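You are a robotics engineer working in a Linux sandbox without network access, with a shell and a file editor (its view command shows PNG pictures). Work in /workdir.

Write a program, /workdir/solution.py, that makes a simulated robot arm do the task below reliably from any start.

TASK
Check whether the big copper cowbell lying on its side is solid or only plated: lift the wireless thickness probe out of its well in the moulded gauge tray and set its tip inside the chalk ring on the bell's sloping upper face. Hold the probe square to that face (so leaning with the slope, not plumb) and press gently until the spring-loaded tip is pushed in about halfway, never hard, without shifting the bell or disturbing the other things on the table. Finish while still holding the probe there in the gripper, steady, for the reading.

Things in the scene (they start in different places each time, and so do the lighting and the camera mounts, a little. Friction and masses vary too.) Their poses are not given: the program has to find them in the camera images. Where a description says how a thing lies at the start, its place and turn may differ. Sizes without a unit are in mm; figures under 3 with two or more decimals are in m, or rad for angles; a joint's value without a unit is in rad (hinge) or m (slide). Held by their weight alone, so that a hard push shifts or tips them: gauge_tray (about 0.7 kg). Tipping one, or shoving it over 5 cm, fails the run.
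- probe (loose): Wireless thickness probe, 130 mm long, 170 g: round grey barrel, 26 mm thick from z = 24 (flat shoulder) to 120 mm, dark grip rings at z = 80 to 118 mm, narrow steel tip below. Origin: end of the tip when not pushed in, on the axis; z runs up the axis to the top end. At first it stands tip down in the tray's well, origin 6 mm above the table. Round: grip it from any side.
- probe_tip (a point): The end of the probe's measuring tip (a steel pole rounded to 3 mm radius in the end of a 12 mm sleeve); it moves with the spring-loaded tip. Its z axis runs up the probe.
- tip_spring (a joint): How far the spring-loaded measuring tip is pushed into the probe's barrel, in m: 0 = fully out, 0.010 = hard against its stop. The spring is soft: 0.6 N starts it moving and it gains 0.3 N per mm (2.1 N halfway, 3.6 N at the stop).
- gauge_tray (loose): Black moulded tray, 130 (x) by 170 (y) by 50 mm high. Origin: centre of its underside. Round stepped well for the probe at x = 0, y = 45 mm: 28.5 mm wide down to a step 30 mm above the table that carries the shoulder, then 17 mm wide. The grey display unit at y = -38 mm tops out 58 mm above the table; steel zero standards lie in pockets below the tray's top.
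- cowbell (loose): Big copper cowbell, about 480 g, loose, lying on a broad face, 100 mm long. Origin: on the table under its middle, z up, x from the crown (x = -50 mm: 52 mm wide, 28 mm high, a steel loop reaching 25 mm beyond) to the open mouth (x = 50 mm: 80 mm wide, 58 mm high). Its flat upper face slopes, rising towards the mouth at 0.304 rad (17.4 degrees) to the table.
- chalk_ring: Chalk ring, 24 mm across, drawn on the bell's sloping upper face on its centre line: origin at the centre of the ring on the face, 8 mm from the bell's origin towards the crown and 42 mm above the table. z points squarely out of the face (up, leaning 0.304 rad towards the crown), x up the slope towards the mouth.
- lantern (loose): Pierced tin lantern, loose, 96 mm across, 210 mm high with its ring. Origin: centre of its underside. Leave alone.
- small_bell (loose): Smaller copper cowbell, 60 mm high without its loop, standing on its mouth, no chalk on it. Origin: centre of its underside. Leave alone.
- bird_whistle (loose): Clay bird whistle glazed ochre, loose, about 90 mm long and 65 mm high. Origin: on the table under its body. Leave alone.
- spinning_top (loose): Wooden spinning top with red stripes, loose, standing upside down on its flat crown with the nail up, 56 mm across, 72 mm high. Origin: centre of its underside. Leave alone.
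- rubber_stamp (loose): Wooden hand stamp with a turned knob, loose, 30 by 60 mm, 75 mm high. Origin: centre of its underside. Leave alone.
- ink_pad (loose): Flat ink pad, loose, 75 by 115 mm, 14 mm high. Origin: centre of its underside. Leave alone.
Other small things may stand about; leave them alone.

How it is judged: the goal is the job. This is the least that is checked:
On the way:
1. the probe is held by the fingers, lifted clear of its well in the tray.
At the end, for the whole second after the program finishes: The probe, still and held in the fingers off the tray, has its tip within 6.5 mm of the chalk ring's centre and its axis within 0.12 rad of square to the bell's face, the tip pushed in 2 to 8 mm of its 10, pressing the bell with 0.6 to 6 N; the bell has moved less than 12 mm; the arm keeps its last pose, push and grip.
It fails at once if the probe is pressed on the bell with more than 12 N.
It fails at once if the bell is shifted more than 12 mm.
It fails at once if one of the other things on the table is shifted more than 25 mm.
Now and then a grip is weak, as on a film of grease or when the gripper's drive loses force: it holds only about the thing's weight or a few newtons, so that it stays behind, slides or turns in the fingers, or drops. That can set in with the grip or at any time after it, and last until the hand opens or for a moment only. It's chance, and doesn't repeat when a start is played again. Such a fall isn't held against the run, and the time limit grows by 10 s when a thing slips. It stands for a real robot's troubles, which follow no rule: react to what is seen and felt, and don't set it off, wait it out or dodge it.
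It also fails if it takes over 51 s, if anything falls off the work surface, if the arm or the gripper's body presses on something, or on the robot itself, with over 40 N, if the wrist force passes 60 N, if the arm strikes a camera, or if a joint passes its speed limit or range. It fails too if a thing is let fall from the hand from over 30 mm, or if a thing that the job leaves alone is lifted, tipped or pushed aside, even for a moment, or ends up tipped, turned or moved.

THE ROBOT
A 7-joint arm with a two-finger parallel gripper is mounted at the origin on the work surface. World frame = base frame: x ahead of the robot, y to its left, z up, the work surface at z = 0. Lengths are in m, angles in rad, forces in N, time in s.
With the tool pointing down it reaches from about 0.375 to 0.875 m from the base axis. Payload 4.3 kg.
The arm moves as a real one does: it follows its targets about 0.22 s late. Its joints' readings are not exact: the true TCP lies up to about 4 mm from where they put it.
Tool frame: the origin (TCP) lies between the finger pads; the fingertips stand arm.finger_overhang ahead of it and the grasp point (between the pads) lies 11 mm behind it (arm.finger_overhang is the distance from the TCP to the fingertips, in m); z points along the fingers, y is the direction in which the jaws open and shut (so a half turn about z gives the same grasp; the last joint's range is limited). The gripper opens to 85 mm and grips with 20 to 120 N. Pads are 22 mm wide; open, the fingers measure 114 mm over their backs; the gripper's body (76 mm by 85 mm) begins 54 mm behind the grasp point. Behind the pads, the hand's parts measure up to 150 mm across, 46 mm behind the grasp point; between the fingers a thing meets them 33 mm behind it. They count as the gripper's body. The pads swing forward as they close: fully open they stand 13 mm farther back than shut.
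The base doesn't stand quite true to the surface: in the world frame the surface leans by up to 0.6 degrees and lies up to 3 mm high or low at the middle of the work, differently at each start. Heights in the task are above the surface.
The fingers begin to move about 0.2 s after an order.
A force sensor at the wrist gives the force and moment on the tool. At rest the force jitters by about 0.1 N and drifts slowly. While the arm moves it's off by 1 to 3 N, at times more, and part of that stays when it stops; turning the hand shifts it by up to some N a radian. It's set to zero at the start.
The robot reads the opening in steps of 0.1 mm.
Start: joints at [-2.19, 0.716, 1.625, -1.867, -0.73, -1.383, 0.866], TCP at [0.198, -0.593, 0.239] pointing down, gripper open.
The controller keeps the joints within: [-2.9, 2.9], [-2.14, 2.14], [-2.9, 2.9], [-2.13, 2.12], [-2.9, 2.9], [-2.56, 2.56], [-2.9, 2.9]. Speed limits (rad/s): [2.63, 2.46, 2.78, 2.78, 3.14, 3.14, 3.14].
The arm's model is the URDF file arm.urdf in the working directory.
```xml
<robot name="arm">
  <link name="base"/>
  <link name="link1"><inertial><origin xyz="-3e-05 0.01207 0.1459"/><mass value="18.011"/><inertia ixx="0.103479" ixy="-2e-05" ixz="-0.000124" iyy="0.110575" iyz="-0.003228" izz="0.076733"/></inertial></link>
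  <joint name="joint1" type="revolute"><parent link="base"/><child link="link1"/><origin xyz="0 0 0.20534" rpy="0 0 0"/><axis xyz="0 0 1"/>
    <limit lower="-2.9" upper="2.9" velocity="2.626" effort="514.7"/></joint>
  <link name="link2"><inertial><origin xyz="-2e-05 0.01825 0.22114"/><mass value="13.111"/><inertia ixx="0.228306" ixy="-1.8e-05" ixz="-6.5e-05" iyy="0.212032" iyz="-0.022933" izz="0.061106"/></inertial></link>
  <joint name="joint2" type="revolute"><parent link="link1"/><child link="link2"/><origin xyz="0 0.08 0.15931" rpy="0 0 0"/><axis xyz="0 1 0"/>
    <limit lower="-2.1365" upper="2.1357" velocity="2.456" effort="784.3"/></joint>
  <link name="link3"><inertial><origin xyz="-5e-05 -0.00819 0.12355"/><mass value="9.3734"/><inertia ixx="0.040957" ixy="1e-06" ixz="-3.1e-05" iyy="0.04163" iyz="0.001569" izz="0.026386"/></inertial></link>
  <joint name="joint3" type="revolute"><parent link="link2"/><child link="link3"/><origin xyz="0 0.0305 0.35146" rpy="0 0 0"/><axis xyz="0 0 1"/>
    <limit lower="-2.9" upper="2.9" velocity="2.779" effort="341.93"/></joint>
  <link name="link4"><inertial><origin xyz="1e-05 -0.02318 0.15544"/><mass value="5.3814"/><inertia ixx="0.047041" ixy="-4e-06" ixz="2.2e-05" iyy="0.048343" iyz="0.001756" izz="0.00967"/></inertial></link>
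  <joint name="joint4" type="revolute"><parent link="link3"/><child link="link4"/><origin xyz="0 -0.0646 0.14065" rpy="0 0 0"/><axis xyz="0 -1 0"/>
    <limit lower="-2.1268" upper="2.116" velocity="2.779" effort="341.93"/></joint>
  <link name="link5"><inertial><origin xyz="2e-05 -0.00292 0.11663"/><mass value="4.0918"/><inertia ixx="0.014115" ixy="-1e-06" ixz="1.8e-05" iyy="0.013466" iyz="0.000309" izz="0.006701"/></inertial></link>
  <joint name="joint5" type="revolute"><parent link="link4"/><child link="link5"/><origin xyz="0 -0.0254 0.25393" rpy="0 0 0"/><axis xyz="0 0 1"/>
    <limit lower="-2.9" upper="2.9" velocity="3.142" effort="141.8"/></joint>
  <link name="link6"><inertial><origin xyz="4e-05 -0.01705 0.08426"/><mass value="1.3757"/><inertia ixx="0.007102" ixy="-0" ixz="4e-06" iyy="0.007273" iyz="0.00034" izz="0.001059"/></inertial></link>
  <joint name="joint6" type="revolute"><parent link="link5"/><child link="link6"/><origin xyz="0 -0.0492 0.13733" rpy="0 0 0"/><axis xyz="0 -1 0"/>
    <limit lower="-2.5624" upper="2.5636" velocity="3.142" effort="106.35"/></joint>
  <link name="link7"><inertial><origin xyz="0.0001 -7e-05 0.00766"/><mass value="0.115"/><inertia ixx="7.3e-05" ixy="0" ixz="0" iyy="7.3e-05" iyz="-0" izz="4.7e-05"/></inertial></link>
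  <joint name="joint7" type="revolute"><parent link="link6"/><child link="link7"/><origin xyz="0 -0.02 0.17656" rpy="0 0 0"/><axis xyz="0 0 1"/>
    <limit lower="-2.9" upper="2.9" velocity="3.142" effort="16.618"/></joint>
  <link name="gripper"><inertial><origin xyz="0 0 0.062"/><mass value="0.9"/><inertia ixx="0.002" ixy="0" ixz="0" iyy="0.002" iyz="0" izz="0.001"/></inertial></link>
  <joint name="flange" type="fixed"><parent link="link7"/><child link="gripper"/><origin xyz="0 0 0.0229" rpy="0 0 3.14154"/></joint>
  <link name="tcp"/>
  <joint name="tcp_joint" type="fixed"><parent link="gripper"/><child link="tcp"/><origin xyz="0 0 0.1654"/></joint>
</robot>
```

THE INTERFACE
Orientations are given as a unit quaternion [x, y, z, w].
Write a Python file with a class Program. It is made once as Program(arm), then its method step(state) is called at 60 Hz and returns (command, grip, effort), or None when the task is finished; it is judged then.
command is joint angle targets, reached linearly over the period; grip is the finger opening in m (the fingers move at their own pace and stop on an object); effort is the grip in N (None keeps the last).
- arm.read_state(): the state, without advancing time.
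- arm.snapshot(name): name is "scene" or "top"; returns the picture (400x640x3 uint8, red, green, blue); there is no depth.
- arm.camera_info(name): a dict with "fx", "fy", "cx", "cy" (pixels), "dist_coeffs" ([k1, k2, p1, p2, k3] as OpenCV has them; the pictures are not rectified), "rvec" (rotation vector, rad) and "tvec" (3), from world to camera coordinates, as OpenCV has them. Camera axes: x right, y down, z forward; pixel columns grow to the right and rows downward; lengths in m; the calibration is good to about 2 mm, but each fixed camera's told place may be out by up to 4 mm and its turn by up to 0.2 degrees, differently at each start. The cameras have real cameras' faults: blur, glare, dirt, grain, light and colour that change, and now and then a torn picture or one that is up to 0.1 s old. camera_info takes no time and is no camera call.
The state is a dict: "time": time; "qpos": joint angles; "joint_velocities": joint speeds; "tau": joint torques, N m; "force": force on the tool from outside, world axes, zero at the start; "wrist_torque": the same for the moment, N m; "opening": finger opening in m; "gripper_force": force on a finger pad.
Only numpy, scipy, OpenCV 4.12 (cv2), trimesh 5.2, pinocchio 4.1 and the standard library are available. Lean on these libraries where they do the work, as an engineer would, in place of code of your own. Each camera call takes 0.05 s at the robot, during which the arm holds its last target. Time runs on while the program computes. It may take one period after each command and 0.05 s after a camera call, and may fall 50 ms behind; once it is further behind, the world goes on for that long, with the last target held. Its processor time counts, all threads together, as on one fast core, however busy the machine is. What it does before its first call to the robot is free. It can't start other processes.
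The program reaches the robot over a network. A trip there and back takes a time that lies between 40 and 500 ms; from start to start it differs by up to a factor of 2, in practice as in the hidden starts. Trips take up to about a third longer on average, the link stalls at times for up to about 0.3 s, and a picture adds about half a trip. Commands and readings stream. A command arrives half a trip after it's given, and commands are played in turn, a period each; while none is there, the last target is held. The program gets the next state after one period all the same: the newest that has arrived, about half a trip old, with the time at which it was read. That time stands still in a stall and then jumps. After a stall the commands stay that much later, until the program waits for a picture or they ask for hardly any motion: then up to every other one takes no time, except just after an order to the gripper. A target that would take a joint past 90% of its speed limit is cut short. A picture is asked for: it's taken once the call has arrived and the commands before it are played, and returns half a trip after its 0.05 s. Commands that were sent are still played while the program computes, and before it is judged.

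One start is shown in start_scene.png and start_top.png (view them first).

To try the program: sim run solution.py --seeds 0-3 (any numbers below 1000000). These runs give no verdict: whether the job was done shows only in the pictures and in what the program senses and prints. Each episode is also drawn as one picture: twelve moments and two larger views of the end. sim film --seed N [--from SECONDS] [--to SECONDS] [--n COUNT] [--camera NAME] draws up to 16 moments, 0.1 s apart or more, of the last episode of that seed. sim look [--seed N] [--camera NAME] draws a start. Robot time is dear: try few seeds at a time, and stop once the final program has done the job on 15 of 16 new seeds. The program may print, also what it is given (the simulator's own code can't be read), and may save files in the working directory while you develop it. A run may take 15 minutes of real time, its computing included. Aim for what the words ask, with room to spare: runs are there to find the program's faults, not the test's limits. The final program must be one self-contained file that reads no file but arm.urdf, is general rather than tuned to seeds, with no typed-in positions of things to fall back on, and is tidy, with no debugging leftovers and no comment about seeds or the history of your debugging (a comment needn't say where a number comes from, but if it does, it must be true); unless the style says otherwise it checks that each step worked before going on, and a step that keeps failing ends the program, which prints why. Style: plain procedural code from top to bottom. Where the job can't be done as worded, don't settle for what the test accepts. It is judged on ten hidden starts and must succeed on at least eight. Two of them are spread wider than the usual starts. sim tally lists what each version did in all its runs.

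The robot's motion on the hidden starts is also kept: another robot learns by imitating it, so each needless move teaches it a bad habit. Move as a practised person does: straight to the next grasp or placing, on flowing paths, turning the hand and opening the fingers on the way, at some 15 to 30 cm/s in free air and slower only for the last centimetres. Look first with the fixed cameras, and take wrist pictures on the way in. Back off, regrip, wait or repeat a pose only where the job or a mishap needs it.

View /workdir/start_scene.png

View /workdir/start_top.png

```bash
cd /workdir; ls -la; cat arm.urdf | head -50; sim --help; sim run --help; sim look --help; sim film --help; nproc; which python python3
```

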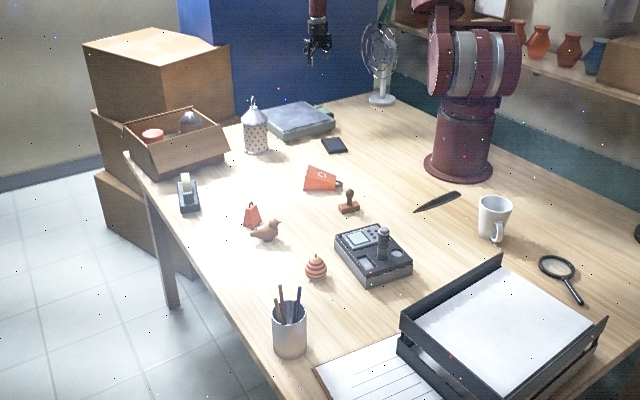

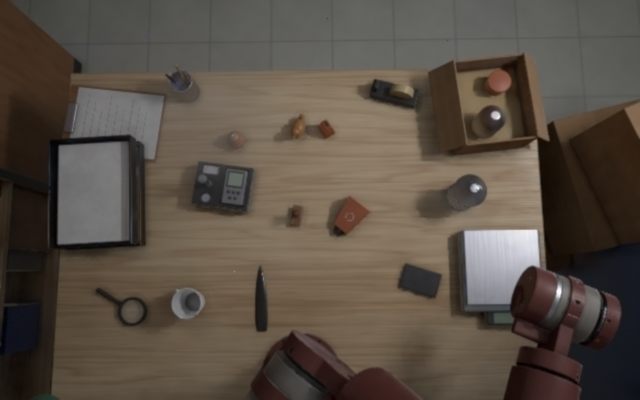

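```text
total 648
drwxr-xr-x  3 agent agent   4096 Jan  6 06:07 .
drwxr-xr-x 23 root  root    4096 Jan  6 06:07 ..
-rw-r--r--  1 agent agent   3497 Jan  1  1970 arm.urdf
drwxr-xr-x  2 agent agent   4096 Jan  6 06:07 pics
-rw-r--r--  1 agent agent 409036 Jan  1  1970 start_scene.png
-rw-r--r--  1 agent agent 235704 Jan  1  1970 start_top.png
<robot name="arm">
  <link name="base"/>
  <link name="link1"><inertial><origin xyz="-3e-05 0.01207 0.1459"/><mass value="18.011"/><inertia ixx="0.103479" ixy="-2e-05" ixz="-0.000124" iyy="0.110575" iyz="-0.003228" izz="0.076733"/></inertial></link>
  <joint name="joint1" type="revolute"><parent link="base"/><child link="link1"/><origin xyz="0 0 0.20534" rpy="0 0 0"/><axis xyz="0 0 1"/>
    <limit lower="-2.9" upper="2.9" velocity="2.626" effort="514.7"/></joint>
  <link name="link2"><inertial><origin xyz="-2e-05 0.01825 0.22114"/><mass value="13.111"/><inertia ixx="0.228306" ixy="-1.8e-05" ixz="-6.5e-05" iyy="0.212032" iyz="-0.022933" izz="0.061106"/></inertial></link>
  <joint name="joint2" type="revolute"><parent link="link1"/><child link="link2"/><origin xyz="0 0.08 0.15931" rpy="0 0 0"/><axis xyz="0 1 0"/>
    <limit lower="-2.1365" upper="2.1357" velocity="2.456" effort="784.3"/></joint>
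  <link name="link3"><inertial><origin xyz="-5e-05 -0.00819 0.12355"/><mass value="9.3734"/><inertia ixx="0.040957" ixy="1e-06" ixz="-3.1e-05" iyy="0.04163" iyz="0.001569" izz="0.026386"/></inertial></link>
  <joint name="joint3" type="revolute"><parent link="link2"/><child link="link3"/><origin xyz="0 0.0305 0.35146" rpy="0 0 0"/><axis xyz="0 0 1"/>
    <limit lower="-2.9" upper="2.9" velocity="2.779" effort="341.93"/></joint>
  <link name="link4"><inertial><origin xyz="1e-05 -0.02318 0.15544"/><mass value="5.3814"/><inertia ixx="0.047041" ixy="-4e-06" ixz="2.2e-05" iyy="0.048343" iyz="0.001756" izz="0.00967"/></inertial></link>
  <joint name="joint4" type="revolute"><parent link="link3"/><child link="link4"/><origin xyz="0 -0.0646 0.14065" rpy="0 0 0"/><axis xyz="0 -1 0"/>
    <limit lower="-2.1268" upper="2.116" velocity="2.779" effort="341.93"/></joint>
  <link name="link5"><inertial><origin xyz="2e-05 -0.00292 0.11663"/><mass value="4.0918"/><inertia ixx="0.014115" ixy="-1e-06" ixz="1.8e-05" iyy="0.013466" iyz="0.000309" izz="0.006701"/></inertial></link>
  <joint name="joint5" type="revolute"><parent link="link4"/><child link="link5"/><origin xyz="0 -0.0254 0.25393" rpy="0 0 0"/><axis xyz="0 0 1"/>
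    <limit lower="-2.9" upper="2.9" velocity="3.142" effort="141.8"/></joint>
  <link name="link6"><inertial><origin xyz="4e-05 -0.01705 0.08426"/><mass value="1.3757"/><inertia ixx="0.007102" ixy="-0" ixz="4e-06" iyy="0.007273" iyz="0.00034" izz="0.001059"/></inertial></link>
  <joint name="joint6" type="revolute"><parent link="link5"/><child link="link6"/><origin xyz="0 -0.0492 0.13733" rpy="0 0 0"/><axis xyz="0 -1 0"/>
    <limit lower="-2.5624" upper="2.5636" velocity="3.142" effort="106.35"/></joint>
  <link name="link7"><inertial><origin xyz="0.0001 -7e-05 0.00766"/><mass value="0.115"/><inertia ixx="7.3e-05" ixy="0" ixz="0" iyy="7.3e-05" iyz="-0" izz="4.7e-05"/></inertial></link>
  <joint name="joint7" type="revolute"><parent link="link6"/><child link="link7"/><origin xyz="0 -0.02 0.17656" rpy="0 0 0"/><axis xyz="0 0 1"/>
    <limit lower="-2.9" upper="2.9" velocity="3.142" effort="16.618"/></joint>
  <link name="gripper"><inertial><origin xyz="0 0 0.062"/><mass value="0.9"/><inertia ixx="0.002" ixy="0" ixz="0" iyy="0.002" iyz="0" izz="0.001"/></inertial></link>
  <joint name="flange" type="fixed"><parent link="link7"/><child link="gripper"/><origin xyz="0 0 0.0229" rpy="0 0 3.14154"/></joint>
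  <link name="tcp"/>
  <joint name="tcp_joint" type="fixed"><parent link="gripper"/><child link="tcp"/><origin xyz="0 0 0.1654"/></joint>
</robot>usage: sim [-h] {run,look,film,tally} ...

positional arguments:
  {run,look,film,tally}

options:
  -h, --help            show this help message and exit
usage: sim run [-h] [--seeds SEEDS] [--film] program

positional arguments:
  program

options:
  -h, --help     show this help message and exit
  --seeds SEEDS
  --film
usage: sim look [-h] [--seed SEED] [--camera CAMERA]

options:
  -h, --help       show this help message and exit
  --seed SEED
  --camera CAMERA
usage: sim film [-h] [--seed SEED] [--from START] [--to STOP] [--n N]
                [--camera CAMERA]

options:
  -h, --help       show this help message and exit
  --seed SEED
  --from START
  --to STOP
  --n N
  --camera CAMERA
4
/bin/python
/bin/python3
```

```bash
cd /workdir; sim look --seed 1; sim look --seed 2 --camera top; ls pics; sim tally; python -c "import matplotlib" ; python -c "import PIL; print('pil')"; python -V
```

```text
picture: /workdir/pics/look_1.png
picture: /workdir/pics/look_2.png
look_1.png
look_2.png
no runs yet
pil
Python 3.13.15
Traceback (most recent call last):
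  File "<string>", line 1, in <module>
    import matplotlib
ModuleNotFoundError: No module named 'matplotlib'
```

View /workdir/pics/look_1.png

View /workdir/pics/look_2.png

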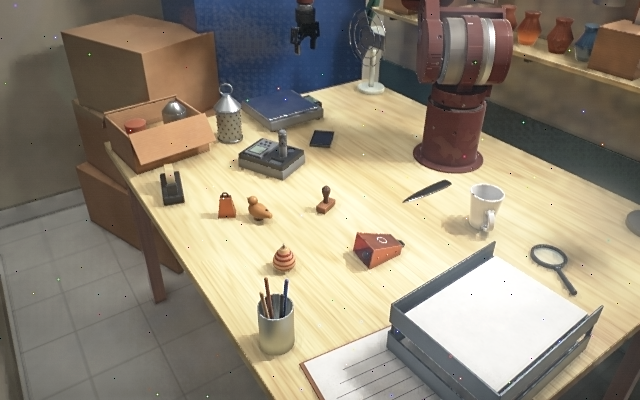

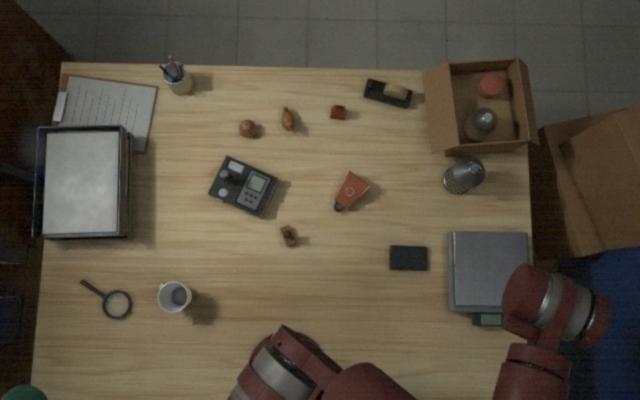

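```bash
cd /workdir; mkdir -p data dev; cat > dev/capture.py <<'E'
import numpy as np, pickle, os, time
class Program:
    def __init__(s, arm):
        s.arm=arm
        d={'info':{n:arm.camera_info(n) for n in('scene','top')},'img':{'scene':[],'top':[]},'t':[]}
        d['state']=arm.read_state()
        for i in range(3):
            for n in('scene','top'):
                d['img'][n].append(arm.snapshot(n)); d['t'].append(arm.read_state()['time'])
        print(d['t'], arm.finger_overhang,[a for a in dir(arm) if a[0]!='_'])
        k=len(os.listdir('/workdir/data'))
        if k==0: print(d['info'],d['state'])
        pickle.dump(d,open('/workdir/data/cap_%d.pkl'%time.time_ns(),'wb'))
    def step(s,state): return None
E
time sim run dev/capture.py --seeds 0-11; ls data pics
```

```text
seed 0: ran (2.67 s)
  peaks (forces smoothed over 0.04 s; joint_speed as a share of its limit): {'wrist_N': 0.01, 'joint_speed': 0.0}
  printed:
    [0.175, 0.4, 0.625, 0.85, 1.0833, 1.3083] 0.008 ['Unreachable', 'camera_info', 'finger_overhang', 'read_state', 'snapshot']
seed 1: ran (2.74 s)
  peaks (forces smoothed over 0.04 s; joint_speed as a share of its limit): {'wrist_N': 0.03, 'joint_speed': 0.0}
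  printed:
    [0.1667, 0.4167, 0.6583, 0.9, 1.15, 1.375] 0.008 ['Unreachable', 'camera_info', 'finger_overhang', 'read_state', 'snapshot']
seed 2: ran (2.51 s)
  peaks (forces smoothed over 0.04 s; joint_speed as a share of its limit): {'wrist_N': 0.03, 'joint_speed': 0.0}
  printed:
    [0.15, 0.3333, 0.5417, 0.75, 0.9583, 1.1583] 0.008 ['Unreachable', 'camera_info', 'finger_overhang', 'read_state', 'snapshot']
    {'scene': {'fx': 493.69, 'fy': 493.69, 'cx': 316.42, 'cy': 177.2, 'dist_coeffs': array([0., 0., 0., 0., 0.]), 'rvec': array([ 0.75322439,  2.41947728, -1.35702433]), 'tvec': array([ 0.47388577, -0.08591974,  1.71701763])}, 'top': {'fx': 530.62, 'fy': 530.62, 'cx': 319.5, 'cy': 199.5, 'dist_coeffs': array([0., 0., 0., 0., 0.]), 'rvec': array([ 2.15989818, -2.1258312 ,  0.18745165]), 'tvec': array([-0.09554553,  0.51313535,  1.56890553])}} {'time': 0.0, 'qpos': array([-2.19039477,  0.71621362,  1.62431845, -1.86708391, -0.72986199,
           -1.38329622,  0.86590061]), 'joint_velocities': array([ 8.38553898e-04,  3.50532022e-04,  7.98952584e-04, -5.88816820e-04,
            6.97661455e-04,  6.38239490e-05,  5.22747582e-05]), 'tau': array([-2.85999473e-01, -8.68831814e+01,  2.06030494e+01,  2.39605689e+01,
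           -1.70216328e+00, -1.34132756e-02, -4.65964995e-03]), 'force': array([0., 0., 0.]), 'wrist_torque': array([ 0.00079623,  0.004154  , -0.00226243]), 'gripper_force': 0.0, 'opening': 0.08534599999999999}
seed 3: ran (2.49 s)
  peaks (forces smoothed over 0.04 s; joint_speed as a share of its limit): {'wrist_N': 0.03, 'joint_speed': 0.0}
  printed:
    [0.1417, 0.3417, 0.5333, 0.7417, 0.9417, 1.1417] 0.008 ['Unreachable', 'camera_info', 'finger_overhang', 'read_state', 'snapshot']
seed 4: ran (2.31 s)
  peaks (forces smoothed over 0.04 s; joint_speed as a share of its limit): {'wrist_N': 0.01, 'joint_speed': 0.0}
  printed:
    [0.1333, 0.3083, 0.4833, 0.6417, 0.8167, 0.9667] 0.008 ['Unreachable', 'camera_info', 'finger_overhang', 'read_state', 'snapshot']
seed 5: ran (2.43 s)
  peaks (forces smoothed over 0.04 s; joint_speed as a share of its limit): {'wrist_N': 0.03, 'joint_speed': 0.0}
  printed:
    [0.15, 0.325, 0.5167, 0.7083, 0.9083, 1.0833] 0.008 ['Unreachable', 'camera_info', 'finger_overhang', 'read_state', 'snapshot']
seed 6: ran (2.83 s)
  peaks (forces smoothed over 0.04 s; joint_speed as a share of its limit): {'wrist_N': 0.04, 'joint_speed': 0.0}
  printed:
    [0.1667, 0.4, 0.6417, 0.8667, 1.25, 1.475] 0.008 ['Unreachable', 'camera_info', 'finger_overhang', 'read_state', 'snapshot']
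seed 7: ran (2.32 s)
  peaks (forces smoothed over 0.04 s; joint_speed as a share of its limit): {'wrist_N': 0.03, 'joint_speed': 0.0}
  printed:
    [0.125, 0.3, 0.475, 0.6417, 0.8083, 0.9667] 0.008 ['Unreachable', 'camera_info', 'finger_overhang', 'read_state', 'snapshot']
seed 8: ran (2.77 s)
  peaks (forces smoothed over 0.04 s; joint_speed as a share of its limit): {'wrist_N': 0.01, 'joint_speed': 0.0}
  printed:
    [0.2, 0.45, 0.6833, 0.925, 1.1667, 1.4083] 0.008 ['Unreachable', 'camera_info', 'finger_overhang', 'read_state', 'snapshot']
seed 9: ran (2.24 s)
  peaks (forces smoothed over 0.04 s; joint_speed as a share of its limit): {'wrist_N': 0.03, 'joint_speed': 0.0}
  printed:
    [0.125, 0.2833, 0.4417, 0.6, 0.725, 0.9083] 0.008 ['Unreachable', 'camera_info', 'finger_overhang', 'read_state', 'snapshot']
seed 10: ran (2.83 s)
  peaks (forces smoothed over 0.04 s; joint_speed as a share of its limit): {'wrist_N': 0.04, 'joint_speed': 0.0}
  printed:
    [0.1833, 0.425, 0.6833, 0.9083, 1.2333, 1.45] 0.008 ['Unreachable', 'camera_info', 'finger_overhang', 'read_state', 'snapshot']
seed 11: ran (2.58 s)
  peaks (forces smoothed over 0.04 s; joint_speed as a share of its limit): {'wrist_N': 0.01, 'joint_speed': 0.0}
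  printed:
    [0.1667, 0.375, 0.5833, 0.8083, 1.0167, 1.2167] 0.008 ['Unreachable', 'camera_info', 'finger_overhang', 'read_state', 'snapshot']
12 run
data:
cap_1799215738327720567.pkl
cap_1799215738833191183.pkl
cap_1799215741109575763.pkl
cap_1799215743750785040.pkl
cap_1799215768951459811.pkl
cap_1799215769364160493.pkl
cap_1799215774009227225.pkl
cap_1799215774867151506.pkl
cap_1799215800142509742.pkl
cap_1799215802452881442.pkl
cap_1799215808116493655.pkl
cap_1799215809005062196.pkl

pics:
look_1.png
look_2.png

real	1m41.443s
user	0m0.083s
sys	0m0.008s
```

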